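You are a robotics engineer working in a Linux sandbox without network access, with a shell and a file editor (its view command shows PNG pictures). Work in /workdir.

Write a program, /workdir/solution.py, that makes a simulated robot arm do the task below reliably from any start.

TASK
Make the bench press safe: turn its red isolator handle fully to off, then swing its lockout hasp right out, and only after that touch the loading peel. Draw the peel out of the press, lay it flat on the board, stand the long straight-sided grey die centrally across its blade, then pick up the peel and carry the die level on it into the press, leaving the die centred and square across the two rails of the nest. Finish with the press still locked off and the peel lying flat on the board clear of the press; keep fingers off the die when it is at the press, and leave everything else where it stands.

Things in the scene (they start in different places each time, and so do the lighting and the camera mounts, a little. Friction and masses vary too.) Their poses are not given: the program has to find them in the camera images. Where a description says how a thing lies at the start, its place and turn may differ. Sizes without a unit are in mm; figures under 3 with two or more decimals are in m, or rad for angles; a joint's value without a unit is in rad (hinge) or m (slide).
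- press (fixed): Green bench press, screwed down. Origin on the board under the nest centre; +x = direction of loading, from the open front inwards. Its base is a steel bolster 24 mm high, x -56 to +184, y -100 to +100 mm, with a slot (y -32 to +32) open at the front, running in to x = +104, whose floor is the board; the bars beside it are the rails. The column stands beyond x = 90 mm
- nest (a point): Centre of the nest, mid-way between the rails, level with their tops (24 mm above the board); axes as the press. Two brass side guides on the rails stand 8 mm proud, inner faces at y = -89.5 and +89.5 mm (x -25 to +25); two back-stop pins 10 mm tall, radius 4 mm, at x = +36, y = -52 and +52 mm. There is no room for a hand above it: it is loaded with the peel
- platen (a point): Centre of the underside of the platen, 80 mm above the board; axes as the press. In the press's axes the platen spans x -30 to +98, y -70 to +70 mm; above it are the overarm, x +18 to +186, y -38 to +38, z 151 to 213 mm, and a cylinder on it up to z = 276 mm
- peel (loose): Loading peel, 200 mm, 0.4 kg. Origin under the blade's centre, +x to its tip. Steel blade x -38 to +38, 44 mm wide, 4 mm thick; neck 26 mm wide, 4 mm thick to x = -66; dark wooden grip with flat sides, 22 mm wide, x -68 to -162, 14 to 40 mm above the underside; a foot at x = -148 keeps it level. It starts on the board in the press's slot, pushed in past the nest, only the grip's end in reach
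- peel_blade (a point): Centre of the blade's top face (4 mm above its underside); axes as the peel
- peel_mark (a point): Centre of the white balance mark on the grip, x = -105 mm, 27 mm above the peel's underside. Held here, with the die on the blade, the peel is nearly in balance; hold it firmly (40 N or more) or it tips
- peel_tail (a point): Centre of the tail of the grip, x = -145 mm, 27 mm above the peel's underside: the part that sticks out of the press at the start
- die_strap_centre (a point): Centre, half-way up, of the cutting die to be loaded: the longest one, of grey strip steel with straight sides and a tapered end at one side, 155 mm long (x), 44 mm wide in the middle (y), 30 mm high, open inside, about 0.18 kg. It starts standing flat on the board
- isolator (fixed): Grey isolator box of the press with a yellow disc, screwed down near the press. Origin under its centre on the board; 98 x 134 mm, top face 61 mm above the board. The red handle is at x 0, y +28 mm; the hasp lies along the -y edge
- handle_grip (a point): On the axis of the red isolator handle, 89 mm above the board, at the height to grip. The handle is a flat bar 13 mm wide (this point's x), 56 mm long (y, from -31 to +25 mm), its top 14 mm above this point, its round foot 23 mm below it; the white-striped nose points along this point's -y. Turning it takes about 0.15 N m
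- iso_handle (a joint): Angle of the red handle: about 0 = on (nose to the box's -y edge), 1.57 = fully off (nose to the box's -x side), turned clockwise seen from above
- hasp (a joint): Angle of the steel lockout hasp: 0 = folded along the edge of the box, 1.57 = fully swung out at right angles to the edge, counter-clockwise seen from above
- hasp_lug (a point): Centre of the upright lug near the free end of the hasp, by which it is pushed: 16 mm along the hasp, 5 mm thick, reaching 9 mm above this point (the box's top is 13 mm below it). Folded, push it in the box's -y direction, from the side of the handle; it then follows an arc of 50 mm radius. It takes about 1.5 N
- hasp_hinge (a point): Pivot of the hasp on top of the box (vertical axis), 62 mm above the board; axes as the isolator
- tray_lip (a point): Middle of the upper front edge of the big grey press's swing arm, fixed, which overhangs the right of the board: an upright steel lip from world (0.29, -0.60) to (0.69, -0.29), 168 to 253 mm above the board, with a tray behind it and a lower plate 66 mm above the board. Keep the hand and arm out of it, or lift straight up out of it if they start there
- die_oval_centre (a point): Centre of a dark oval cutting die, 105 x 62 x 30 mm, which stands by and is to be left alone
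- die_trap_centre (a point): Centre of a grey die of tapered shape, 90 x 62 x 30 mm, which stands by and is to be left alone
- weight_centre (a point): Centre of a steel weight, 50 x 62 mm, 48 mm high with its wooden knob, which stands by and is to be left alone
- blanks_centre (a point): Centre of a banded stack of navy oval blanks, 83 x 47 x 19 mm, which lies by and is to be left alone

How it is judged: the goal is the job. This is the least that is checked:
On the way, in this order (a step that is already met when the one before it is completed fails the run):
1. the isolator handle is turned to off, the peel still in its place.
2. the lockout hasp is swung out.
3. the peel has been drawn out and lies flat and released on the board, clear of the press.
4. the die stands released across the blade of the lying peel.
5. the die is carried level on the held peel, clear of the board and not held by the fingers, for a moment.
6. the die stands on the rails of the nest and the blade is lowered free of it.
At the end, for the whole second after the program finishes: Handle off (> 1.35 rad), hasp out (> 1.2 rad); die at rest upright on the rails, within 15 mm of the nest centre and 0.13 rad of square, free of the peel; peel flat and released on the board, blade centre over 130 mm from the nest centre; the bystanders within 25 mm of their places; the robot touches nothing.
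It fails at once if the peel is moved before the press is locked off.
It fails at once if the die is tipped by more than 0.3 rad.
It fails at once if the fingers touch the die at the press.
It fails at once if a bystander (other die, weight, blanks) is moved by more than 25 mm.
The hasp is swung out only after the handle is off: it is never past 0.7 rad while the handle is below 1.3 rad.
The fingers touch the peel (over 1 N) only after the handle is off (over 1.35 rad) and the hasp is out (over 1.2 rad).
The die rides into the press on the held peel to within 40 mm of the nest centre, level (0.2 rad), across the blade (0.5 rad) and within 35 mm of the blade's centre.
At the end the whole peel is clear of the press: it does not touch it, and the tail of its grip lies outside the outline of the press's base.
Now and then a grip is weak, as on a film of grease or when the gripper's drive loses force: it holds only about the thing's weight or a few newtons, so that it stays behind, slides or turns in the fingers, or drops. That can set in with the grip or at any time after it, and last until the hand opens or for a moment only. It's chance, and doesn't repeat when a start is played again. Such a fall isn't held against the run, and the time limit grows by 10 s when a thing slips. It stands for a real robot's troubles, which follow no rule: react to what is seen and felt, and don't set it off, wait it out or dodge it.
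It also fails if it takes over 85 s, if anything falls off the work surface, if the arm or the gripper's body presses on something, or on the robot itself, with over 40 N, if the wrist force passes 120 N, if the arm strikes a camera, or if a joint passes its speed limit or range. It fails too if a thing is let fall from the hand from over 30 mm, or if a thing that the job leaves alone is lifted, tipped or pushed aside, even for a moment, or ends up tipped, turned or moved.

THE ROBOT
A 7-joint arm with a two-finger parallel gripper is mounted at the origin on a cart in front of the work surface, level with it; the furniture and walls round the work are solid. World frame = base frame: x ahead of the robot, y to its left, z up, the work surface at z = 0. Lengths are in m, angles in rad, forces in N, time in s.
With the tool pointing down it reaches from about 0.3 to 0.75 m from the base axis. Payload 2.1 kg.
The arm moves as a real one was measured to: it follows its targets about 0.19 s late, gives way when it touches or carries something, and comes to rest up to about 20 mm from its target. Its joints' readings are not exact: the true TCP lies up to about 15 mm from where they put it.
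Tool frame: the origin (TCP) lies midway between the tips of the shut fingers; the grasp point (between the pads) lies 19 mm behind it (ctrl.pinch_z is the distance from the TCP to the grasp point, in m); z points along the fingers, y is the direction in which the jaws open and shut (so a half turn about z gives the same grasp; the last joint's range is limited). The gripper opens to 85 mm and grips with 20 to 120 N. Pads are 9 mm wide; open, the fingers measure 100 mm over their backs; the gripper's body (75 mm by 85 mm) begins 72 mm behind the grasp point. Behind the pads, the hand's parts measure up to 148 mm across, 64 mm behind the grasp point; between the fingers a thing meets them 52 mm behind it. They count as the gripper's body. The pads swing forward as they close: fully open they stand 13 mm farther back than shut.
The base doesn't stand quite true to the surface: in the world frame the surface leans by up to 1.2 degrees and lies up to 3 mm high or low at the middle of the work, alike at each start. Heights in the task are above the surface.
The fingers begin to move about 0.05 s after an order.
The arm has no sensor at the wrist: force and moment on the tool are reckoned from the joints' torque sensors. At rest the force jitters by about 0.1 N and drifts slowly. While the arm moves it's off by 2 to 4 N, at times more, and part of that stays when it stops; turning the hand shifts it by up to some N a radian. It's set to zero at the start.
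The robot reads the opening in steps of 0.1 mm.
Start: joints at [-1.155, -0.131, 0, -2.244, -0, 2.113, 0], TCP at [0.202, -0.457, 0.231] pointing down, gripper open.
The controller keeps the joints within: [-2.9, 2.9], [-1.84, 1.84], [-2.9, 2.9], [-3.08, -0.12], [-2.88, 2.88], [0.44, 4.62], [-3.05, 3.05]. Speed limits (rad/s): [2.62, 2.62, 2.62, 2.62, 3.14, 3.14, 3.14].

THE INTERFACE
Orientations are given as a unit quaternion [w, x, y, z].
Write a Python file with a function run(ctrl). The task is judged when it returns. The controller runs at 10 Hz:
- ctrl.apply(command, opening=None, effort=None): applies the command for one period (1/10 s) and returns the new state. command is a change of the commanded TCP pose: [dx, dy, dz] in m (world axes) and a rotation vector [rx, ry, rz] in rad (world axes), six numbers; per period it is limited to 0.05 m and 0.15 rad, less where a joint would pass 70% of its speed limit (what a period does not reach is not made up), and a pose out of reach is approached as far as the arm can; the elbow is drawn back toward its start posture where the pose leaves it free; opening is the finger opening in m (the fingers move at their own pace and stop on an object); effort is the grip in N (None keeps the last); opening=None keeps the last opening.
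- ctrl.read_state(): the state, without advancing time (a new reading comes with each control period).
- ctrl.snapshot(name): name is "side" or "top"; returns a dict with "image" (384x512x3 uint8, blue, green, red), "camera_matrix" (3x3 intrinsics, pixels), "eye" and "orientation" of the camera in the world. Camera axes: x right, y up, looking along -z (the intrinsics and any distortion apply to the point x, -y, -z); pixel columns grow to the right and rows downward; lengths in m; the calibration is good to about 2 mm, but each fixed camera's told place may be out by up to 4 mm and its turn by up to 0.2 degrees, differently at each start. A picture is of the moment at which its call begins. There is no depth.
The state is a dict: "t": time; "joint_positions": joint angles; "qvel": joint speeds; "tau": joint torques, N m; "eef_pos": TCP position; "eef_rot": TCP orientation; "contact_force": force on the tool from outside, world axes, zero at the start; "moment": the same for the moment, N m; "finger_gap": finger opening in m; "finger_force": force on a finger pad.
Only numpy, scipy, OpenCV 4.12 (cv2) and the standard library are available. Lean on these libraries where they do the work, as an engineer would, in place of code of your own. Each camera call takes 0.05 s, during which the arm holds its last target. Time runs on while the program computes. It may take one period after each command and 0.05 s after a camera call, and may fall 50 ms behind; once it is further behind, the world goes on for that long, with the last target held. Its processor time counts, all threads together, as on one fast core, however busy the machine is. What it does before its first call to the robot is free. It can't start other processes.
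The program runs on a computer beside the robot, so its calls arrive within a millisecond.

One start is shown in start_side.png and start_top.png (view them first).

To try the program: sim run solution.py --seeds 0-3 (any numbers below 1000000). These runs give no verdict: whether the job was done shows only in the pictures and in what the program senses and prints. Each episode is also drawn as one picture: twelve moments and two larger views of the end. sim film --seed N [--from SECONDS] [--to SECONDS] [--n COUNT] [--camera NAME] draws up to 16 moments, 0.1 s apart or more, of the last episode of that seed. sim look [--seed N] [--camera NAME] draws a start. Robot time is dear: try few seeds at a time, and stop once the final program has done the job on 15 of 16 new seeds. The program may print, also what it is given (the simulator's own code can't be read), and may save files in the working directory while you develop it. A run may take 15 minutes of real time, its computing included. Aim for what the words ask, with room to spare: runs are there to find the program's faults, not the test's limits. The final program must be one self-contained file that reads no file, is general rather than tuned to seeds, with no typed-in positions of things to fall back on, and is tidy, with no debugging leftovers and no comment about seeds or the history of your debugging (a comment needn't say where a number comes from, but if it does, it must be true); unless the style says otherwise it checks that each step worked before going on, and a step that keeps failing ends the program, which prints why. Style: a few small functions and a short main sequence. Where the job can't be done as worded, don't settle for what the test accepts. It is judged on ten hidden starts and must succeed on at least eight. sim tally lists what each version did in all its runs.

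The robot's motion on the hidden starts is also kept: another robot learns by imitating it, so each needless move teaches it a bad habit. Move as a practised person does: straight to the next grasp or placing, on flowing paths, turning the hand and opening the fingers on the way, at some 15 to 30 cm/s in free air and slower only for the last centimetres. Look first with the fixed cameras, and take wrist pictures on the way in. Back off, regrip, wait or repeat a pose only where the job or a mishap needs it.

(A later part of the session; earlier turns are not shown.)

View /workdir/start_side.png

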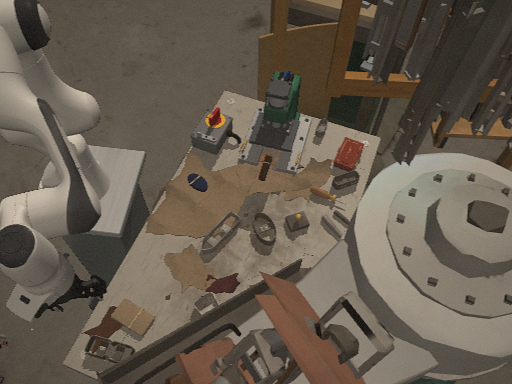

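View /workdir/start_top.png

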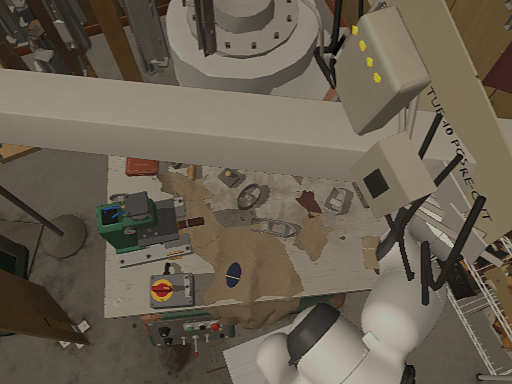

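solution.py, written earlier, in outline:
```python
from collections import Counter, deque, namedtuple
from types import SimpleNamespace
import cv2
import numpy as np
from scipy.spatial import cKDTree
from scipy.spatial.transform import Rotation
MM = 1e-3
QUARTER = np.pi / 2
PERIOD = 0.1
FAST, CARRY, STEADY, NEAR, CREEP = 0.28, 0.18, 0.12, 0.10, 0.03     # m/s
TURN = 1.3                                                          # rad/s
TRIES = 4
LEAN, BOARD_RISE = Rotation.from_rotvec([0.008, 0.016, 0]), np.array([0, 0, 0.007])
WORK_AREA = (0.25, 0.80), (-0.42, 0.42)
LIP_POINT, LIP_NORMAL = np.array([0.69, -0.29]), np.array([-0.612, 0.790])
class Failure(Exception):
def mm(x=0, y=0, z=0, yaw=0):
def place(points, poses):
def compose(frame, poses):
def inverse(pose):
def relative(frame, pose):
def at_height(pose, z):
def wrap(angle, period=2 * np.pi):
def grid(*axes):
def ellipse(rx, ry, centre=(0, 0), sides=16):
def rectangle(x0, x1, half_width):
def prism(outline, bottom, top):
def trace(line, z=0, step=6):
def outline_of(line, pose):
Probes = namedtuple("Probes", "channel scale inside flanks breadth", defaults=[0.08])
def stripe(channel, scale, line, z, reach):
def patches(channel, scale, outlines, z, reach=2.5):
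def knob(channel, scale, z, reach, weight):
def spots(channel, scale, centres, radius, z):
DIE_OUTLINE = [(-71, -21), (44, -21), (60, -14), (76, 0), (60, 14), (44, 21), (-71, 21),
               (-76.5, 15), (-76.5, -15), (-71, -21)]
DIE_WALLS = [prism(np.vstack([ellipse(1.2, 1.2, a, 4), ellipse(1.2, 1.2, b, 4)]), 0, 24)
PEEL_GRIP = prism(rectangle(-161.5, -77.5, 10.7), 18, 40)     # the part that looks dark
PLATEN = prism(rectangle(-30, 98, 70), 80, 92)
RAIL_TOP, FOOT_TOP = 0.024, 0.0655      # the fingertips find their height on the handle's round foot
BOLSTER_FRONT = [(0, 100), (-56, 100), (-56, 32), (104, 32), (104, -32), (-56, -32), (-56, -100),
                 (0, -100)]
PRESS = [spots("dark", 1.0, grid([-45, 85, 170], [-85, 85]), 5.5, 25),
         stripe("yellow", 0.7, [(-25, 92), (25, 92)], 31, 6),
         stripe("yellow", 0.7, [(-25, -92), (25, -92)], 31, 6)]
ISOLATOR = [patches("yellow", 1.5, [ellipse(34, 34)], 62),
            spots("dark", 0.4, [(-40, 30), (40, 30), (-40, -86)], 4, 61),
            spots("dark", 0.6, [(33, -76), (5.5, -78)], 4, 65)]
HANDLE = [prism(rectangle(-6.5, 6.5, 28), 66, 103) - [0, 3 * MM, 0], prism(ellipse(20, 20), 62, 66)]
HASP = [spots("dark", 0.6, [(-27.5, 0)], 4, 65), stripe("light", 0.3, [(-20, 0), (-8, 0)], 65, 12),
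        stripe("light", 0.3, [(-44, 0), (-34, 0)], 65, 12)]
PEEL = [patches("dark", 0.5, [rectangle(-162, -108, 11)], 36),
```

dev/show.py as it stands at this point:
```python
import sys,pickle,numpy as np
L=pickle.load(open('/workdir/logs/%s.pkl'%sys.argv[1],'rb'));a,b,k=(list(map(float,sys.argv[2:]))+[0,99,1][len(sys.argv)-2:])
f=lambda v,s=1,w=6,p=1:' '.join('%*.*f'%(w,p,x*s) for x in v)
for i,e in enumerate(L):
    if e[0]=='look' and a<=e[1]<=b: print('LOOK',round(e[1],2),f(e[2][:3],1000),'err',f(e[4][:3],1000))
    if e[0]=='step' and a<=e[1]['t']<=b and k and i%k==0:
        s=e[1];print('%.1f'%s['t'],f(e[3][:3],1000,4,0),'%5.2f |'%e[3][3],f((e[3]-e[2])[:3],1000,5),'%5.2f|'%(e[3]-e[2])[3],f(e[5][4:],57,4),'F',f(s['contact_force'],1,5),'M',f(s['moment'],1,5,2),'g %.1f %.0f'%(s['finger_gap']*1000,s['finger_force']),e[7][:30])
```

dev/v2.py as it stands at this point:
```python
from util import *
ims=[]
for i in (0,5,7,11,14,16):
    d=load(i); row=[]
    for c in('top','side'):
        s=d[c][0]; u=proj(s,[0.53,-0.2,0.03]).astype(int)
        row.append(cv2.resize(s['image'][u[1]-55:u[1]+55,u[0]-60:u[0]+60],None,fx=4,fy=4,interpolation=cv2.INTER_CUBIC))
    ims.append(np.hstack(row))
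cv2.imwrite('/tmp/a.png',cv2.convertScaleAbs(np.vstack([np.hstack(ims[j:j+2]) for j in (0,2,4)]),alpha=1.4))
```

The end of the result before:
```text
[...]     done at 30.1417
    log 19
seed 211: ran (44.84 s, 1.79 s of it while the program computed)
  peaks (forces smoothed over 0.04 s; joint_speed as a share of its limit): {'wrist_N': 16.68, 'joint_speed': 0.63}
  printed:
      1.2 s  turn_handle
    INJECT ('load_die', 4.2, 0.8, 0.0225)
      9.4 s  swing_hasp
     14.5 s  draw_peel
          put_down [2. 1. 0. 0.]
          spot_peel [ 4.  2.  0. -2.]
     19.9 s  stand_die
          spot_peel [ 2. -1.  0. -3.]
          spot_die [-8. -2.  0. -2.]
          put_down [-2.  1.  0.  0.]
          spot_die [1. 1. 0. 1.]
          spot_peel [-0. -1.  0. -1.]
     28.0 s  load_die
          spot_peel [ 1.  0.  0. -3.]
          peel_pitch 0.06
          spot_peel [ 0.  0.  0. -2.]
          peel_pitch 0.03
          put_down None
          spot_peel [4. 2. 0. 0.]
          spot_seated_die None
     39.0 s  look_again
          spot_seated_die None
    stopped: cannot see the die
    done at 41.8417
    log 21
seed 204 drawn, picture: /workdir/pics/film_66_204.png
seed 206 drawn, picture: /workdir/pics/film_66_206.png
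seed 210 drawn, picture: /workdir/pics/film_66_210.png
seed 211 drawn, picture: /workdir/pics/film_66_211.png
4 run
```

```bash
cd /workdir && cat > dev/ends.py <<'EOF'
import sys,pickle;sys.path.insert(0,'/workdir')
from solution import *
ims=[]
for n in sys.argv[1].split(','):
  L=pickle.load(open('/workdir/logs/%s.pkl'%n,'rb'));sc=[e for e in L if e[0]=='scene'][0][1];T=[e for e in L if e[0]=='truth'][0]
  for shot in T[1:]:
    c=View(shot).pixels(place([[-.12,0,.02]],sc['press']))[0].round()
    im=cv2.resize(cv2.getRectSubPix(shot['image'],(161,161),tuple(c)),(483,483),interpolation=cv2.INTER_CUBIC)
    im=np.uint8(255*np.clip(im/200.,0,1)**.8);cv2.putText(im,n,(5,20),0,.7,(0,255,0),2);ims.append(im)
ims+=[ims[0]*0]*(-len(ims)%4)
cv2.imwrite('/tmp/a.png',np.vstack([np.hstack(ims[j:j+4]) for j in range(0,len(ims),4)]))
EOF
python3 dev/ends.py 19,20,21,22; python3 dev/show.py 22 16 25.2 1; python3 dev/show.py 20 32.4 38.2 1;  python3 dev/show.py 19 22.5 26.6 1
```

View /tmp/a.png

```text
16.1  577  129   37  1.45 |  -2.0  -0.7  29.7  0.00| -0.2  0.6 F   1.8  -1.4   1.9 M -0.41 -0.54 -0.03 g 46.0 0 move<descend<pick_up<draw_peel
16.2  577  129   28  1.45 |  -1.5  -0.6  20.8  0.00| -0.1  0.5 F  -0.4  -1.1   1.8 M -0.28  0.05 -0.07 g 46.0 0 move<descend<pick_up<draw_peel
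16.3  578  129   20  1.45 |  -1.1  -0.2  13.1  0.00| -0.1  0.4 F   1.7  -0.8   2.4 M -0.29 -0.54 -0.01 g 46.0 0 move<descend<pick_up<draw_peel
16.4  578  129   14  1.45 |  -0.9   0.1   7.4  0.00| -0.0  0.3 F   1.1  -0.7   1.5 M -0.24 -0.31 -0.02 g 46.0 0 move<descend<pick_up<draw_peel
16.5  578  130   11  1.45 |  -0.7   0.5   4.2  0.00|  0.0  0.3 F   0.2   0.3   1.8 M -0.01 -0.14  0.03 g 46.0 0 move<descend<pick_up<draw_peel
16.6  578  130   10  1.45 |  -0.4   0.7   3.5  0.00|  0.1  0.2 F  -1.1  -0.5   1.6 M -0.19  0.20 -0.06 g 46.0 0 move<descend<pick_up<draw_peel
16.7  579  130   11  1.45 |   0.1   0.9   3.6  0.00|  0.2  0.1 F  -1.5  -0.4   2.2 M -0.16  0.24 -0.08 g 40.0 0 grip<pick_up<draw_peel
16.8  580  130   11  1.45 |   0.9   0.9   3.8 -0.00|  0.3 -0.0 F  -0.2  -0.9   1.4 M -0.30  0.10 -0.11 g 25.1 0 grip<pick_up<draw_peel
16.9  580  130   11  1.45 |   1.6   0.8   4.4 -0.00|  0.4 -0.1 F  -1.4  -2.2   4.1 M -0.55  0.26 -0.12 g 19.0 89 grip<pick_up<draw_peel
17.0  580  130   11  1.45 |   1.5   0.7   4.3 -0.00|  0.4 -0.1 F  -1.5  -2.1   2.6 M -0.57  0.35 -0.09 g 19.0 89 grip<pick_up<draw_peel
17.1  581  130   11  1.45 |   1.8   0.7 -10.0 -0.00|  0.5 -0.1 F   0.3  -1.9  -0.4 M -0.54 -0.13 -0.16 g 20.8 33 move<<genexpr><carry<lay_peel_
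17.2  580  130   11  1.45 |   3.3  18.4 -10.1 -0.01|  0.5 -0.1 F  -0.3  -1.2   0.1 M -0.36 -0.01 -0.14 g 21.6 12 move<<genexpr><carry<lay_peel_
17.3  580  129   12  1.44 |   4.3  35.3  -9.8 -0.01|  0.6 -0.0 F   1.2   1.3  -0.3 M  0.18 -0.33  0.01 g 21.6 12 move<<genexpr><carry<lay_peel_
17.4  578  126   13  1.44 |   4.5  49.2  -8.2 -0.01|  0.6 -0.0 F   1.2   1.6  -0.9 M  0.24 -0.32  0.05 g 21.6 11 move<<genexpr><carry<lay_peel_
17.5  577  118   16  1.45 |   5.3  58.9  -4.9 -0.02|  0.7 -0.1 F   1.4   1.8  -0.8 M  0.31 -0.32  0.05 g 21.6 10 move<<genexpr><carry<lay_peel_
17.6  576  104   20  1.45 |   5.9  63.3  -1.6 -0.02|  0.7 -0.1 F   1.4   1.4   0.3 M  0.22 -0.34  0.07 g 21.6 9 move<<genexpr><carry<lay_peel_
17.7  574   86   22  1.45 |   6.1  62.8   0.2 -0.02|  0.8 -0.0 F   0.3   2.6   0.1 M  0.51  0.07  0.15 g 7.4 0 move<<genexpr><carry<lay_peel_
17.8  573   66   22  1.45 |  -1.9 -20.6   2.8  0.00|  0.7  0.2 F   0.0  -1.3  -0.3 M -0.09  0.04  0.05 g 0.0 0 move<descend<touch_down<put_do
17.9  572   57   22  1.45 |  -2.2 -29.2   2.8 -0.00|  0.6  0.2 F   0.2  -2.5  -0.0 M -0.25 -0.01  0.04 g 0.0 0 move<descend<touch_down<put_do
18.0  571   67   22  1.46 |  -3.3 -19.6   2.6  0.01|  0.7  0.3 F   1.3  -3.7   1.1 M -0.95 -0.38 -0.18 g 0.0 0 move<descend<touch_down<put_do
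18.1  569   80   22  1.47 |  -5.0  -6.5   2.4  0.02|  0.7  0.3 F  -0.4  -1.4  -0.8 M -0.51  0.20 -0.15 g 0.0 0 move<descend<touch_down<put_do
18.2  568   89   22  1.47 |  -6.3   3.2   5.0  0.02|  0.6  0.3 F   0.6  -1.9  -0.4 M -0.56 -0.06 -0.16 g 0.0 0 move<touch_down<put_down<g<lay
18.3  568   93   22  1.47 |  -6.6   7.0   7.7  0.02|  0.4  0.2 F   1.1  -2.3   0.8 M -0.74 -0.31 -0.16 g 0.0 0 move<touch_down<put_down<g<lay
18.4  568   93   22  1.47 |  -6.0   6.7  10.2  0.02|  0.3  0.1 F   0.6  -2.8   0.8 M -0.69 -0.17 -0.17 g 0.0 0 move<touch_down<put_down<g<lay
18.5  570   92   20  1.46 |  -4.9   5.9  11.8  0.01|  0.3  0.0 F   0.3  -1.9   0.7 M -0.52 -0.04 -0.12 g 0.0 0 move<touch_down<put_down<g<lay
18.6  571   91   18  1.46 |  -3.5   4.6  11.9  0.01|  0.2 -0.0 F   1.0  -1.0   1.3 M -0.30 -0.28 -0.05 g 0.0 0 move<touch_down<put_down<g<lay
18.7  572   89   14  1.46 |  -2.3   3.1  10.9  0.01|  0.2 -0.0 F   1.0  -0.7   2.7 M -0.30 -0.41 -0.01 g 0.0 0 move<touch_down<put_down<g<lay
18.8  573   88   10  1.46 |  -1.3   1.9   6.8  0.00|  0.1  0.0 F   0.8   0.4   1.7 M  0.06 -0.23  0.05 g 0.0 0 move<touch_down<put_down<g<lay
18.9  574   87    7  1.45 |  -0.5   0.9   3.2  0.00|  0.0  0.0 F   0.0  -0.7   1.5 M -0.24 -0.06 -0.04 g 0.0 0 move<touch_down<put_down<g<lay
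19.0  574   86    4  1.45 |  -0.0   0.3   0.7  0.00| -0.1  0.1 F   0.0  -0.1   1.8 M -0.10 -0.11 -0.01 g 0.0 0 move<touch_down<put_down<g<lay
19.1  575   86    3  1.45 |   0.5  -0.0  -0.3  0.00| -0.1  0.1 F   0.1  -1.2   2.8 M -0.39 -0.20 -0.07 g 5.9 0 release<let_go<put_down<g<lay_
19.2  576   86    3  1.45 |   1.3  -0.1   0.0  0.00| -0.1 -0.0 F   1.2  -1.2   1.6 M -0.34 -0.36 -0.04 g 20.9 0 release<let_go<put_down<g<lay_
19.3  577   86    4  1.45 |   2.5  -0.2   0.9  0.00| -0.1 -0.1 F  -0.3  -0.2   1.3 M -0.11  0.05 -0.03 g 35.9 0 release<let_go<put_down<g<lay_
19.4  578   86    5  1.45 |   3.2  -0.3   1.3  0.00| -0.2 -0.2 F  -1.1  -0.3  -0.0 M -0.06  0.31 -0.04 g 44.0 0 release<let_go<put_down<g<lay_
19.5  578   86    5  1.45 |   3.3  -0.6 -14.0  0.00| -0.2 -0.2 F  -1.7  -0.3   0.0 M -0.12  0.49 -0.09 g 44.0 0 move<rise<let_go<put_down<g<la
19.6  578   85    5  1.45 |   3.5  -0.9 -29.3  0.00| -0.2 -0.2 F  -2.0   0.4  -0.1 M  0.06  0.53 -0.06 g 44.0 0 move<rise<let_go<put_down<g<la
19.7  579   85    7  1.45 |   4.8  -0.9 -42.1  0.00| -0.2 -0.5 F  -0.1  -0.4  -1.0 M -0.09  0.13 -0.02 g 44.0 0 move<rise<let_go<put_down<g<la
19.8  581   86   15  1.45 |   6.6  -0.5 -50.1  0.00| -0.1 -0.8 F   0.7  -0.7  -2.3 M -0.16 -0.02 -0.05 g 44.0 0 move<rise<let_go<put_down<g<la
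19.9  581   86   28  1.45 |   6.7  -0.2 -37.1  0.00| -0.1 -0.8 F   1.7   0.1  -1.4 M  0.06 -0.24  0.09 g 44.0 0 move<rise<let_go<put_down<g<la
20.0  581   86   44  1.45 |   6.2   0.3 -20.6  0.00|  0.0 -0.8 F   0.8  -0.2  -1.2 M  0.02  0.09  0.01 g 44.0 0 move<rise<let_go<put_down<g<la
20.1  580   87   59  1.45 |   5.4   0.5  -5.9  0.00|  0.1 -0.8 F   1.2  -1.2  -0.4 M -0.22 -0.15 -0.02 g 44.0 0 move<rise<let_go<put_down<g<la
LOOK 20.09  579.9   86.7   59.1 err   -8.6    1.0   -6.3
20.2  577   88   70  1.45 |   4.3 -23.8   5.2  0.02|  0.2 -0.8 F   0.8  -1.0   0.2 M -0.19 -0.08 -0.02 g 46.0 0 move<pick_up<draw_peel
20.3  575   90   70  1.45 |   2.8 -22.3   5.0  0.02|  0.2 -0.6 F   0.9  -1.6   1.0 M -0.38 -0.18 -0.05 g 46.0 0 move<pick_up<draw_peel
20.4  573   94   68  1.44 |   0.4 -18.1   2.9  0.02|  0.2 -0.4 F   0.1  -1.1   1.6 M -0.32 -0.11 -0.05 g 46.0 0 move<pick_up<draw_peel
20.5  571  100   66  1.44 |  -1.5 -12.2   0.6  0.01|  0.3 -0.1 F   0.4  -1.9   1.0 M -0.52 -0.09 -0.12 g 46.0 0 move<pick_up<draw_peel
LOOK 20.54  570.8   99.6   65.6 err   -8.5    0.6   -6.3
20.7  568  108   63  1.43 |  -4.0  -3.7   7.6  0.00|  0.2  0.1 F   2.0  -1.5   1.2 M -0.46 -0.55 -0.06 g 46.0 0 move<descend<pick_up<draw_peel
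20.8  567  112   62  1.43 |  -5.2  -0.3  15.9  0.00|  0.2  0.2 F   1.1  -1.3   0.8 M -0.45 -0.29 -0.09 g 46.0 0 move<descend<pick_up<draw_peel
20.9  567  112   59  1.43 |  -5.4   0.2  23.2  0.00|  0.1  0.4 F   2.1  -1.4   1.3 M -0.41 -0.52 -0.02 g 46.0 0 move<descend<pick_up<draw_peel
21.0  567  112   55  1.43 |  -5.6   0.0  28.3  0.00|  0.0  0.7 F   1.7  -0.9   2.6 M -0.30 -0.48 -0.01 g 46.0 0 move<descend<pick_up<draw_peel
21.1  567  112   47  1.43 |  -5.0  -0.2  30.5  0.00| -0.0  0.8 F  -0.0  -0.9   1.7 M -0.23  0.01 -0.05 g 46.0 0 move<descend<pick_up<draw_peel
21.2  568  111   37  1.43 |  -4.1  -0.4  30.2 -0.00| -0.1  0.8 F   1.2  -0.2   2.1 M -0.16 -0.39  0.04 g 46.0 0 move<descend<pick_up<draw_peel
21.3  569  111   26  1.43 |  -3.4  -0.6  19.3 -0.00| -0.1  0.7 F   2.0   0.6   1.7 M  0.06 -0.53  0.09 g 46.0 0 move<descend<pick_up<draw_peel
21.4  570  111   16  1.43 |  -2.8  -0.8   9.5 -0.00| -0.2  0.6 F   0.7  -0.9   2.1 M -0.34 -0.32 -0.05 g 46.0 0 move<descend<pick_up<draw_peel
21.5  570  111   10  1.43 |  -2.0  -0.9   2.7 -0.00| -0.2  0.6 F   0.1  -0.7   1.7 M -0.32 -0.17 -0.04 g 46.0 0 move<descend<pick_up<draw_peel
21.6  571  111    7  1.43 |  -1.0  -0.9  -0.4 -0.00| -0.2  0.5 F   0.7  -0.4   1.2 M -0.22 -0.26 -0.01 g 40.0 0 grip<pick_up<draw_peel
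21.7  573  111    7  1.43 |   0.4  -0.6  -0.0 -0.00| -0.2  0.3 F   0.9  -1.5   1.0 M -0.36 -0.29 -0.04 g 25.1 0 grip<pick_up<draw_peel
21.8  574  111    8  1.43 |   1.9  -0.4   1.0  0.00| -0.1  0.2 F   1.0  -1.8  -1.7 M -0.50 -0.25 -0.08 g 19.3 88 grip<pick_up<draw_peel
21.9  574  111    8  1.43 |   1.8  -0.4   0.8  0.00| -0.1  0.2 F   0.7  -0.9  -0.7 M -0.28 -0.25 -0.05 g 19.3 88 grip<pick_up<draw_peel
22.0  574  111    8  1.43 |   1.8  -0.4 -10.0  0.00| -0.1  0.2 F   0.3  -0.8  -0.7 M -0.27 -0.20 -0.03 g 19.3 88 move<<genexpr><carry<lay_peel_
22.1  574  111    8  1.43 |   2.8  17.4 -10.0 -0.01| -0.1  0.2 F   0.5  -0.7  -0.5 M -0.21 -0.20 -0.02 g 19.3 88 move<<genexpr><carry<lay_peel_
22.2  574  111    8  1.43 |   3.9  34.9  -9.9 -0.01| -0.1  0.2 F   0.2   0.5  -1.2 M -0.02 -0.13  0.01 g 19.3 88 move<<genexpr><carry<lay_peel_
22.3  574  108    8  1.42 |   5.0  49.6  -9.3 -0.03| -0.2  0.2 F  -0.6   1.9  -3.6 M  0.24  0.14  0.03 g 19.3 88 move<<genexpr><carry<lay_peel_
22.4  574  100   10  1.42 |   5.6  59.2  -8.2 -0.04| -0.2  0.2 F   0.2   2.3  -4.4 M  0.22  0.02  0.07 g 19.3 88 move<<genexpr><carry<lay_peel_
22.5  573   85   11  1.42 |   5.8  62.5  -7.1 -0.04| -0.3  0.3 F   0.8   2.1  -3.6 M  0.11 -0.20  0.11 g 19.3 88 move<<genexpr><carry<lay_peel_
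22.6  572   65   12  1.43 |   5.6  60.2  -6.3 -0.04| -0.3  0.4 F   0.3  -0.7  -2.6 M -0.49 -0.11 -0.05 g 19.3 88 move<<genexpr><carry<lay_peel_
22.7  571   43   12  1.44 |   6.1  55.4  -5.5 -0.03| -0.4  0.5 F   0.8  -0.2  -5.0 M -0.23 -0.09  0.05 g 19.3 88 move<<genexpr><carry<lay_peel_
22.8  570   21   13  1.45 |   6.6  51.5  -4.4 -0.02| -0.4  0.5 F   1.6  -0.3  -3.2 M -0.29 -0.39  0.08 g 19.3 88 move<<genexpr><carry<lay_peel_
22.9  568    3   14  1.45 |   9.7  45.5  -3.4 -0.02| -0.5  0.4 F   1.5   0.9  -2.4 M -0.01 -0.43  0.15 g 19.3 88 move<<genexpr><carry<lay_peel_
23.0  566  -14   15  1.46 |  12.2  42.2  -2.5 -0.01| -0.5  0.4 F   2.5   0.4  -3.3 M -0.14 -0.62  0.14 g 19.3 88 move<<genexpr><carry<lay_peel_
23.1  563  -28   16  1.47 |  13.9  41.1  -1.7 -0.00| -0.5  0.3 F   0.8   1.0  -4.3 M -0.01 -0.15  0.13 g 19.3 88 move<<genexpr><carry<lay_peel_
23.2  559  -40   17  1.47 |  10.1  28.4  -1.1  0.00| -0.5  0.3 F   0.9   1.8  -3.3 M  0.15 -0.24  0.16 g 19.3 88 move<<genexpr><carry<lay_peel_
23.3  555  -52   17  1.47 |   5.7  17.3  -0.5  0.00| -0.5  0.3 F   1.8   0.1  -3.4 M -0.24 -0.47  0.09 g 19.3 88 move<<genexpr><carry<lay_peel_
23.4  551  -60   18  1.47 |   2.0   8.7  -0.1  0.00| -0.4  0.2 F   0.9   0.3  -3.3 M -0.16 -0.24  0.10 g 19.3 88 move<<genexpr><carry<lay_peel_
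23.5  548  -66   18  1.47 |  -0.6   3.2   2.0  0.00| -0.3  0.2 F   1.3   0.9  -4.5 M  0.01 -0.32  0.16 g 19.3 88 move<descend<touch_down<put_do
23.6  547  -68   18  1.47 |  -1.5   0.9   4.5  0.00| -0.3  0.1 F   0.8  -0.0  -4.7 M -0.19 -0.13  0.09 g 19.3 88 move<touch_down<put_down<g<lay
23.7  548  -68   18  1.47 |  -1.4   1.0   7.1  0.00| -0.2  0.1 F   1.0   0.5  -5.2 M -0.15 -0.16  0.07 g 19.3 88 move<touch_down<put_down<g<lay
23.8  548  -68   18  1.47 |  -1.0   1.1   9.8  0.00| -0.2 -0.0 F   0.9  -0.2  -5.0 M -0.32 -0.11  0.02 g 19.3 88 move<touch_down<put_down<g<lay
23.9  548  -67   18  1.47 |  -0.5   1.5  12.5  0.00| -0.2 -0.1 F  -0.1  -0.4  -3.6 M -0.41  0.03 -0.03 g 19.3 88 move<touch_down<put_down<g<lay
24.0  549  -67   16  1.47 |  -0.1   2.0  14.0  0.00| -0.2 -0.2 F   0.3  -0.1  -3.2 M -0.31 -0.05 -0.02 g 19.3 88 move<touch_down<put_down<g<lay
24.1  549  -66   14  1.47 |  -0.1   2.3  14.0  0.00| -0.1 -0.2 F   0.2  -1.0  -1.1 M -0.65 -0.19 -0.08 g 19.3 88 move<touch_down<put_down<g<lay
24.2  549  -66   10  1.47 |  -0.3   2.4  10.2  0.00| -0.1 -0.1 F  -0.8   0.5  -1.4 M -0.27  0.05 -0.01 g 19.3 88 move<touch_down<put_down<g<lay
24.3  549  -67    7  1.47 |  -0.3   2.2   7.5  0.00| -0.1 -0.2 F   0.0  -0.0  -0.1 M -0.33 -0.11 -0.06 g 19.3 88 move<touch_down<put_down<g<lay
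24.4  549  -67    7  1.47 |   0.1   2.0   7.5  0.00| -0.1 -0.2 F  -0.8   0.4   1.7 M -0.18  0.17 -0.01 g 19.3 89 move<touch_down<put_down<g<lay
24.5  549  -67    7  1.47 |   0.0  -0.1  -0.3 -0.00| -0.0 -0.3 F   0.1   0.7   1.6 M  0.07 -0.15  0.06 g 25.3 0 release<let_go<put_down<g<lay_
24.6  550  -67    8  1.47 |   1.2  -0.2   0.7 -0.00| -0.0 -0.4 F  -0.3   1.1   1.4 M  0.15  0.04  0.06 g 40.2 0 release<let_go<put_down<g<lay_
24.7  553  -67   10  1.47 |   3.6  -0.1 -11.3 -0.00| -0.0 -0.7 F   0.5  -0.7  -0.9 M -0.14  0.09 -0.03 g 44.0 0 move<rise<let_go<put_down<g<la
24.8  554  -67   14  1.47 |   5.4   0.2 -22.5  0.00| -0.0 -1.0 F   0.8  -0.0  -2.2 M -0.02  0.06  0.03 g 44.0 0 move<rise<let_go<put_down<g<la
24.9  556  -67   19  1.47 |   6.5   0.2 -32.0  0.00| -0.0 -1.3 F   1.4  -1.1  -1.3 M -0.31 -0.17 -0.06 g 44.0 0 move<rise<let_go<put_down<g<la
25.0  555  -66   26  1.47 |   5.5   0.4 -38.7 -0.00|  0.0 -1.2 F   0.1  -1.2  -3.5 M -0.23  0.24 -0.09 g 44.0 0 move<rise<let_go<put_down<g<la
25.1  553  -66   38  1.47 |   3.9   0.7 -27.1 -0.00|  0.1 -0.9 F   1.2  -0.6  -1.1 M -0.16 -0.13  0.01 g 44.0 0 move<rise<let_go<put_down<g<la
25.2  552  -66   52  1.47 |   2.7   1.0 -13.5 -0.00|  0.2 -0.8 F  -0.3   0.7   0.1 M  0.09  0.13  0.03 g 44.0 0 move<rise<let_go<put_down<g<la
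LOOK 25.19  551.8  -65.8   51.5 err   -8.7    2.8   -6.3
32.4  549  -45   28  1.40 |  -1.1   3.6  21.1  0.01|  0.6  0.4 F   2.3  -1.0   0.6 M -0.06 -0.27 -0.51 g 46.0 0 move<descend<pick_up<load_die
32.5  549  -46   18  1.40 |  -1.5   2.8  10.5  0.01|  0.5  0.4 F   0.7  -0.4   1.8 M  0.40 -0.05 -0.22 g 46.0 0 move<descend<pick_up<load_die
32.6  549  -46   10  1.40 |  -1.7   2.1   3.0  0.01|  0.5  0.4 F   1.7  -0.4   0.8 M  0.25 -0.16 -0.40 g 46.0 0 move<descend<pick_up<load_die
32.7  549  -47    6  1.40 |  -1.7   1.4  -0.7  0.01|  0.4  0.4 F   0.9  -0.8   1.2 M  0.23 -0.05 -0.22 g 46.0 0 move<descend<pick_up<load_die
32.8  549  -48    6  1.40 |  -1.2   0.9  -1.0  0.01|  0.3  0.3 F   0.9   0.6   1.6 M  0.37 -0.07 -0.21 g 40.0 85 grip<pick_up<load_die
32.9  550  -48    6  1.40 |  -0.1   0.5  -0.7  0.01|  0.2  0.1 F   2.1  -0.6   0.9 M  0.07 -0.43 -0.22 g 25.1 85 grip<pick_up<load_die
33.0  551  -48    7  1.40 |   0.5   0.2  -0.4  0.01|  0.1 -0.0 F   1.0   0.2   0.6 M  0.12 -0.15 -0.26 g 21.9 85 grip<pick_up<load_die
33.1  551  -48    7  1.40 |   0.4   0.2  -0.5  0.01|  0.0  0.0 F   0.5   0.2   1.8 M  0.15 -0.05 -0.20 g 21.9 85 grip<pick_up<load_die
33.2  551  -48    7  1.40 |   0.5   0.0 -17.7  0.01| -0.1  0.0 F   0.8   0.3   0.2 M  0.08 -0.13 -0.24 g 21.9 85 move<<genexpr><carry<load_die
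33.3  551  -48    7  1.40 |   0.6  -0.1 -34.7  0.01| -0.1 -0.0 F   1.1   0.4  -3.6 M  0.10 -0.19 -0.23 g 21.9 85 move<<genexpr><carry<load_die
33.4  551  -48    9  1.40 |   0.7  -0.3 -33.0  0.01| -0.2 -0.1 F   0.9   0.4  -5.5 M -0.15 -0.19 -0.23 g 21.9 85 move<<genexpr><carry<load_die
33.5  551  -49   14  1.40 |   0.9  -1.1 -27.8  0.01| -0.3 -0.4 F   1.5   1.3  -6.3 M -0.15 -0.26 -0.41 g 21.8 85 move<<genexpr><carry<load_die
33.6  551  -50   22  1.40 |   0.7  -1.9 -19.1  0.01| -0.5 -0.4 F   1.9   0.2  -7.1 M -0.59 -0.36 -0.53 g 21.8 85 move<<genexpr><carry<load_die
33.7  551  -51   32  1.40 |   0.8  -2.7  -9.4  0.01| -0.6 -0.4 F   2.7  -0.6  -5.0 M -0.41 -0.40 -0.63 g 21.8 85 move<<genexpr><carry<load_die
33.8  551  -51   39  1.40 | -12.8  -4.3  -2.6 -0.03| -0.7 -0.5 F   2.0  -0.5  -3.0 M -0.11 -0.28 -0.48 g 21.8 85 move<<genexpr><carry<load_die
33.9  551  -50   41  1.40 | -26.1  -5.3  -0.6 -0.06| -0.7 -0.5 F   2.4  -1.3  -4.0 M -0.30 -0.31 -0.55 g 21.8 85 move<<genexpr><carry<load_die
34.0  552  -50   41  1.40 | -38.5  -6.1  -0.6 -0.10| -0.7 -0.4 F   0.1  -1.1  -4.5 M -0.37  0.04 -0.24 g 21.8 85 move<<genexpr><carry<load_die
34.1  558  -48   41  1.41 | -33.1  -4.8  -0.4 -0.09| -0.7 -0.3 F  -0.5  -0.0  -2.3 M  0.33  0.15 -0.15 g 21.8 85 move<<genexpr><carry<load_die
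34.2  567  -47   41  1.43 | -23.4  -3.3  -0.3 -0.07| -0.6 -0.2 F  -1.1  -0.3  -3.7 M -0.04  0.25  0.23 g 21.8 85 move<<genexpr><carry<load_die
34.3  578  -46   41  1.45 | -12.9  -2.2  -0.4 -0.04| -0.5 -0.2 F  -0.8  -1.2  -4.2 M -0.37  0.18  0.33 g 21.8 85 move<<genexpr><carry<load_die
LOOK 34.3  577.8  -45.6   41.1 err   -6.6    1.2   -6.3
34.5  588  -45   41  1.48 |  -3.9 -13.5  -0.6 -0.02| -0.5 -0.2 F   1.2   0.1  -3.2 M  0.09 -0.09 -0.13 g 21.8 85 move<<genexpr><carry<load_die
34.5  590  -45   41  1.49 |  -2.0 -24.3  -0.6 -0.01| -0.4 -0.1 F  -1.0  -1.8  -2.6 M -0.00  0.24  0.36 g 21.8 85 move<<genexpr><carry<load_die
34.6  591  -42   41  1.49 |  -2.5 -33.2  -0.4 -0.01| -0.4 -0.1 F   0.5  -3.3  -3.0 M -0.33 -0.03 -0.02 g 21.8 85 move<<genexpr><carry<load_die
34.8  590  -36   41  1.50 |  -3.3 -38.8  -0.6 -0.00| -0.2  0.0 F   0.9  -2.4  -3.7 M -0.47 -0.12 -0.22 g 21.8 85 move<<genexpr><carry<load_die
34.9  591  -26   41  1.51 |  -3.7 -40.9  -0.8  0.01| -0.1  0.0 F   1.5  -2.8  -4.4 M -0.71 -0.23 -0.30 g 21.8 85 move<<genexpr><carry<load_die
35.0  591  -14   41  1.52 |  -4.0 -40.5  -0.8  0.02| -0.0  0.0 F   1.2  -1.8  -2.9 M -0.12 -0.10 -0.23 g 21.8 85 move<<genexpr><carry<load_die
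35.0  592   -1   41  1.52 |  -4.3 -38.8  -0.7  0.02|  0.0  0.0 F   0.2  -2.6  -3.3 M -0.50 -0.05 -0.05 g 21.8 85 move<<genexpr><carry<load_die
35.1  592   12   41  1.52 |  -4.5 -37.3  -0.1  0.02|  0.0 -0.0 F   1.0  -7.1  -1.4 M -1.99 -0.09 -0.18 g 21.8 85 move<<genexpr><carry<load_die
35.2  593   23   42  1.51 |  -4.6 -38.2   0.8  0.01|  0.0 -0.0 F   1.4  -2.4  -3.7 M -0.52 -0.27 -0.28 g 21.8 85 move<<genexpr><carry<load_die
35.4  594   33   43  1.51 |  -4.6 -39.0   1.7  0.01| -0.0 -0.1 F   0.2  -3.5  -4.2 M -0.79 -0.01  0.02 g 21.8 85 move<<genexpr><carry<load_die
35.5  595   44   44  1.51 |  -4.6 -39.6   2.1  0.01| -0.0 -0.1 F  -1.2  -3.9  -2.9 M -0.51  0.24  0.38 g 21.8 85 move<<genexpr><carry<load_die
35.5  596   56   43  1.50 |  -4.4 -39.9   1.8  0.01| -0.0 -0.1 F  -0.1  -2.4  -3.0 M -0.39  0.04  0.04 g 21.8 85 move<<genexpr><carry<load_die
35.6  597   67   43  1.50 |  -3.9 -39.9   1.4  0.00|  0.0 -0.1 F   0.6  -2.7  -3.5 M -0.47 -0.07 -0.10 g 21.8 85 move<<genexpr><carry<load_die
35.8  598   79   42  1.50 |  -2.6 -28.2   0.9  0.00|  0.0 -0.1 F   0.7  -5.6  -0.6 M -2.10 -0.13 -0.32 g 21.8 85 move<<genexpr><carry<load_die
35.9  599   86   43  1.50 |  -1.9 -21.4   1.7 -0.00|  0.0  0.1 F  -0.2  -9.2  -1.3 M -2.34  0.22  0.03 g 21.8 85 move<<genexpr><carry<load_die
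36.0  599   88   44  1.49 |  -1.7 -18.6   2.5 -0.00| -0.0  0.2 F   0.8  -8.8  -2.3 M -2.41 -0.01 -0.28 g 21.8 85 move<<genexpr><carry<load_die
36.0  599   91   44  1.49 |  -1.5 -16.5   2.6 -0.01| -0.1  0.3 F   0.2 -10.1  -1.5 M -2.57  0.13 -0.13 g 21.8 85 move<<genexpr><carry<load_die
36.1  599   93   44  1.49 |  -1.3 -14.3   2.8 -0.01| -0.1  0.3 F  -1.7 -10.4  -1.3 M -2.62  0.42  0.34 g 21.8 85 move<<genexpr><carry<load_die
36.2  600   95   44  1.49 |  -1.2 -11.8   2.8 -0.00| -0.1  0.3 F   0.6  -9.6  -1.3 M -2.44  0.08 -0.13 g 21.8 85 move<<genexpr><carry<load_die
36.4  600   98   44  1.50 |  -0.9  -8.8   2.7 -0.00| -0.2  0.2 F   1.4  -7.6  -1.2 M -1.97 -0.07 -0.29 g 21.8 85 move<<genexpr><carry<load_die
36.5  600  102   44  1.50 |  -0.7  -5.4   2.3 -0.00| -0.2  0.2 F   1.8  -7.8  -0.8 M -1.70 -0.15 -0.24 g 21.8 85 move<<genexpr><carry<load_die
36.5  600  105   43  1.50 |  -0.7  -2.1   1.2  0.00| -0.2  0.3 F   1.9  -5.4  -3.1 M -1.56 -0.30 -0.33 g 21.8 85 move<<genexpr><carry<load_die
LOOK 36.55  600.1  105.0   42.8 err   -5.7   -1.9   -6.3
36.7  601  104   41  1.50 |  -0.2  -2.7  -1.0  0.00| -0.3  0.4 F   2.0  -6.5  -1.7 M -1.23 -0.17 -0.21 g 21.8 85 peel_is_level<load_die
LOOK 36.7  600.6  104.4   40.5 err   -5.5   -0.8   -6.3
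36.9  601  105   39  1.50 |  -0.1  -2.0  -2.2  0.00| -0.3  0.5 F   1.1  -6.4  -2.1 M -1.38 -0.10 -0.08 g 21.8 85 peel_is_level<load_die
37.0  601  105   39  1.50 |  -0.1  -1.3   6.8  0.00| -0.3  0.5 F   1.2  -6.2  -1.9 M -1.32 -0.09 -0.11 g 21.8 85 move<descend<touch_down<put_do
37.0  601  105   39  1.50 |  -0.1  -0.7  15.5  0.00| -0.4  0.5 F   0.9  -6.7  -0.9 M -1.37 -0.06 -0.05 g 21.8 85 move<descend<touch_down<put_do
37.1  600  105   38  1.50 |  -0.2  -0.5  23.0  0.00| -0.4  0.6 F   1.3  -6.4   0.1 M -1.27 -0.03 -0.17 g 21.8 85 move<descend<touch_down<put_do
37.2  600  104   33  1.50 |  -0.2  -1.5  18.8 -0.00| -0.5  0.6 F   1.7  -6.0   1.4 M -0.89  0.07 -0.31 g 21.8 85 move<descend<touch_down<put_do
37.4  601  102   26  1.50 |  -0.1  -2.8  11.7 -0.00| -0.5  0.7 F   0.4  -6.2  -1.4 M -1.36  0.13 -0.01 g 21.8 85 move<descend<touch_down<put_do
37.5  601  102   25  1.50 |   0.3  -2.9  10.0 -0.00| -0.5  0.6 F  -2.0  -7.0   8.6 M -1.55  1.14 -0.22 g 21.8 85 move<descend<touch_down<put_do
37.5  602  102   25  1.50 |   1.5   0.1   0.0 -0.00| -0.5  0.4 F   1.3  -7.4   3.4 M -1.53 -0.08  0.10 g 27.8 3 release<let_go<put_down<g<load
37.6  607  103   26  1.49 |   5.6   0.3   1.0 -0.00| -0.3 -0.4 F   1.6  -4.8   2.4 M -1.08 -0.27  0.03 g 42.6 3 release<let_go<put_down<g<load
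37.8  607  103   26  1.49 |   6.5   0.6 -11.9 -0.00| -0.2 -0.5 F  -1.8  -5.2   2.1 M -1.37  0.54  0.32 g 44.0 3 move<rise<let_go<put_down<g<lo
37.9  607  103   26  1.49 |   6.5   0.5 -25.3 -0.01| -0.2 -0.5 F  -2.1  -5.8   2.4 M -1.39  0.65  0.36 g 44.0 3 move<rise<let_go<put_down<g<lo
38.0  607  103   28  1.49 |   6.5   1.0 -37.1 -0.01| -0.1 -0.5 F  -0.7  -6.3   0.5 M -1.51  0.26  0.29 g 44.0 3 move<rise<let_go<put_down<g<lo
38.0  608  105   34  1.49 |   6.8   2.8 -31.0 -0.01|  0.1 -0.8 F   1.1  -4.4  -2.2 M -1.72 -0.11 -0.24 g 44.0 2 move<rise<let_go<put_down<g<lo
38.1  608  109   44  1.49 |   6.8   6.3 -20.6 -0.01|  0.4 -1.0 F   1.4  -0.7  -0.7 M -0.32 -0.14 -0.29 g 44.0 0 move<rise<let_go<put_down<g<lo
22.5  649 -181    9  0.38 |   3.1   1.8   2.6 -0.00|  0.7 -0.2 F  -3.0   0.6  -0.8 M  0.05  0.16  0.14 g 41.7 62 grip<pick_up<stand_die
22.6  649 -180    8  0.38 |   1.4   1.4 -26.9 -0.00|  0.7 -0.2 F  -3.1  -0.0  -0.7 M  0.07  0.19  0.29 g 41.7 62 move<<genexpr><carry<stand_die
22.7  649 -181    9  0.38 |  -0.1   0.4 -55.6 -0.00|  0.7 -0.2 F  -3.6   0.2  -2.1 M  0.03  0.16  0.28 g 41.7 62 move<<genexpr><carry<stand_die
22.8  651 -182   15  0.38 |   2.0  -0.8 -49.5 -0.00|  0.3 -0.6 F  -2.0   1.0  -4.0 M -0.13 -0.19 -0.03 g 41.7 63 move<<genexpr><carry<stand_die
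22.9  653 -182   28  0.38 |   3.9  -1.4 -36.5 -0.00|  0.1 -0.9 F  -2.6  -0.8  -3.3 M -0.14 -0.16  0.38 g 41.7 63 move<<genexpr><carry<stand_die
23.0  653 -182   45  0.38 |   4.2  -0.8 -19.4 -0.00| -0.0 -1.0 F  -3.4  -1.1  -2.2 M -0.08 -0.04  0.54 g 41.7 63 move<<genexpr><carry<stand_die
23.1  653 -181   61  0.38 |  13.8 -24.1  -3.2  0.04| -0.0 -1.0 F  -1.5   0.1  -1.2 M -0.10 -0.12  0.16 g 41.7 63 move<<genexpr><carry<stand_die
23.2  651 -179   71  0.38 |  22.4 -46.3   5.9  0.07|  0.0 -1.0 F  -2.3  -1.0  -1.0 M -0.19 -0.14  0.29 g 41.7 63 move<<genexpr><carry<stand_die
23.3  647 -172   71  0.37 |  27.7 -64.3   6.3  0.10|  0.3 -0.7 F  -1.1  -3.3  -1.0 M -0.16 -0.07  0.60 g 41.7 63 move<<genexpr><carry<stand_die
23.4  638 -160   67  0.34 |  29.2 -76.4   2.4  0.11|  0.6  0.2 F  -1.7  -2.5  -0.4 M -0.02  0.30  0.42 g 41.7 63 move<<genexpr><carry<stand_die
23.5  629 -141   63  0.32 |  30.4 -82.0  -1.6  0.12|  0.8  0.9 F  -0.7  -3.2  -1.0 M -0.11  0.08  0.42 g 41.7 63 move<<genexpr><carry<stand_die
23.6  621 -116   61  0.28 |  32.3 -81.5  -3.7  0.13|  0.7  1.1 F  -2.8  -3.1  -0.0 M -0.02  0.12  0.72 g 46.5 60 move<<genexpr><carry<stand_die
23.7  614  -89   62  0.25 |  -7.5  27.5   9.7 -0.03|  0.4  1.1 F  -3.9  -0.2  -0.2 M  0.18  0.08  0.75 g 47.0 60 move<descend<touch_down<put_do
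23.8  612  -76   64  0.26 |  -9.7  40.0  20.4 -0.02|  0.1  0.8 F  -2.1   2.9   0.5 M  0.36  0.06  0.44 g 47.0 60 move<descend<touch_down<put_do
23.9  613  -86   63  0.26 |  -8.3  30.3  28.2 -0.02| -0.1  0.3 F  -2.2   3.3   0.1 M  0.08 -0.05 -0.12 g 47.0 60 move<descend<touch_down<put_do
24.0  612 -102   58  0.26 |  -8.8  13.9  32.1 -0.02| -0.1  0.1 F  -1.1   1.4   1.5 M  0.13  0.22 -0.18 g 47.0 60 move<descend<touch_down<put_do
24.1  612 -117   49  0.26 |  -9.3  -0.3  32.1 -0.03| -0.2 -0.0 F  -1.2  -0.5   3.1 M  0.20  0.51  0.07 g 47.0 60 move<descend<touch_down<put_do
24.2  612 -124   38  0.26 |  -9.1  -8.2  20.9 -0.02| -0.3  0.1 F  -2.0  -0.3   2.0 M  0.15  0.37  0.05 g 41.1 0 move<descend<touch_down<put_do
24.3  614 -126   30  0.26 |  -6.9 -10.0  13.8 -0.02| -0.4  0.1 F  -4.5  -0.9   6.6 M -0.13  0.45  0.40 g 26.1 3 move<descend<touch_down<put_do
24.4  618 -124   31  0.27 |  -3.0  -7.7  14.3 -0.01| -0.3 -0.2 F  -4.3  -1.8   7.5 M -0.06  0.77  0.51 g 11.1 3 move<descend<touch_down<put_do
24.5  621 -121   29  0.27 |  -0.7  -4.4  12.8 -0.01| -0.2 -0.2 F  -2.8  -1.4   7.3 M -0.14  0.49  0.34 g 0.1 3 move<descend<touch_down<put_do
24.6  622 -119   27  0.28 |   1.0  -2.4  10.2 -0.01| -0.1 -0.3 F  -2.8   0.1   3.5 M -0.01  0.27  0.25 g -0.0 1 move<descend<touch_down<put_do
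24.7  622 -117   22  0.28 |   0.7  -0.6   7.8 -0.00| -0.1 -0.1 F  -1.6  -1.1   3.5 M  0.22  0.55  0.31 g -0.0 0 move<touch_down<put_down<g<sta
24.8  621 -115   16  0.28 |  -0.4   0.9   4.5 -0.00|  0.0  0.2 F  -2.4  -0.3   1.8 M  0.21  0.39  0.34 g 0.0 0 move<touch_down<put_down<g<sta
24.9  620 -115   11  0.28 |  -0.8   1.3   2.5 -0.00|  0.0  0.3 F  -4.1  -0.9   9.0 M  0.17  0.67  0.25 g -0.0 6 move<touch_down<put_down<g<sta
25.0  621 -115   11  0.28 |   0.2   0.9   5.2 -0.00| -0.0  0.2 F  -3.2  -0.3   1.2 M  0.07  0.24  0.37 g -0.0 0 move<touch_down<put_down<g<sta
25.1  621 -115    9  0.28 |   0.1   0.9   5.9  0.00| -0.0  0.2 F  -2.5  -0.2   2.3 M  0.19  0.43  0.29 g -0.0 0 move<touch_down<put_down<g<sta
25.2  621 -115    6  0.28 |  -0.1   0.9   5.6  0.00| -0.1  0.2 F  -3.2  -1.9   1.6 M  0.14  0.32  0.65 g -0.0 0 move<touch_down<put_down<g<sta
25.3  621 -115    3  0.28 |  -0.1   1.0   2.7  0.00| -0.1  0.2 F  -2.8  -0.3   0.9 M  0.14  0.24  0.33 g 0.0 0 move<touch_down<put_down<g<sta
25.4  621 -115    2  0.28 |   0.1   1.1   1.3  0.00| -0.1  0.2 F  -2.6   0.3   2.0 M  0.07  0.25  0.15 g -0.0 0 move<touch_down<put_down<g<sta
25.5  622 -115    2  0.28 |   0.5   1.5   1.4  0.00| -0.0  0.1 F  -4.6   2.8   5.7 M  1.04  0.77  0.20 g 5.9 3 release<let_go<put_down<g<stan
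25.6  622 -110    2  0.29 |   0.6   6.2   1.4  0.01|  0.2  0.2 F  -7.8   5.0   9.9 M  1.59  2.27  0.14 g 20.8 5 release<let_go<put_down<g<stan
25.7  623 -108    1  0.29 |   1.3   8.6   0.8  0.01|  0.3  0.1 F  -3.7  -0.2   0.8 M  0.03  0.11  0.52 g 35.9 0 release<let_go<put_down<g<stan
25.8  623 -110   -1  0.29 |   1.5   6.1  -1.2  0.01|  0.3  0.0 F  -3.1   0.9   1.1 M  0.10  0.24  0.19 g 51.0 0 release<let_go<put_down<g<stan
25.9  622 -113   -3  0.29 |   0.9   2.9  -3.3  0.00|  0.2  0.0 F  -3.5   1.6   1.4 M  0.17  0.33  0.05 g 65.2 0 release<let_go<put_down<g<stan
26.0  622 -115   -4  0.28 |   0.4   1.0 -20.8  0.00|  0.2  0.0 F  -2.0   2.0   3.5 M  0.78  0.24  0.23 g 66.0 1 move<rise<let_go<put_down<g<st
26.1  622 -115   -4  0.28 |   0.6   0.9 -36.6  0.00|  0.1  0.0 F  -3.0   0.3   0.8 M  0.14  0.26  0.24 g 66.0 0 move<rise<let_go<put_down<g<st
26.2  623 -116   -1  0.29 |   1.7   0.6 -50.3  0.00|  0.1 -0.2 F  -3.5   1.2  -0.7 M  0.06  0.17  0.15 g 66.0 0 move<rise<let_go<put_down<g<st
26.3  626 -116    7  0.29 |   5.0  -0.1 -58.1  0.00| -0.1 -0.8 F  -2.9  -0.7  -1.7 M -0.10 -0.08  0.41 g 66.0 0 move<rise<let_go<put_down<g<st
26.4  628 -116   22  0.29 |   6.5  -0.1 -43.4  0.01| -0.1 -1.0 F  -2.8  -0.3  -2.7 M -0.21 -0.27  0.34 g 66.0 0 move<rise<let_go<put_down<g<st
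26.5  628 -116   40  0.29 |   6.7   0.1 -25.0  0.01| -0.1 -1.1 F  -2.6  -0.5  -1.0 M -0.13 -0.13  0.31 g 66.0 0 move<rise<let_go<put_down<g<st
```

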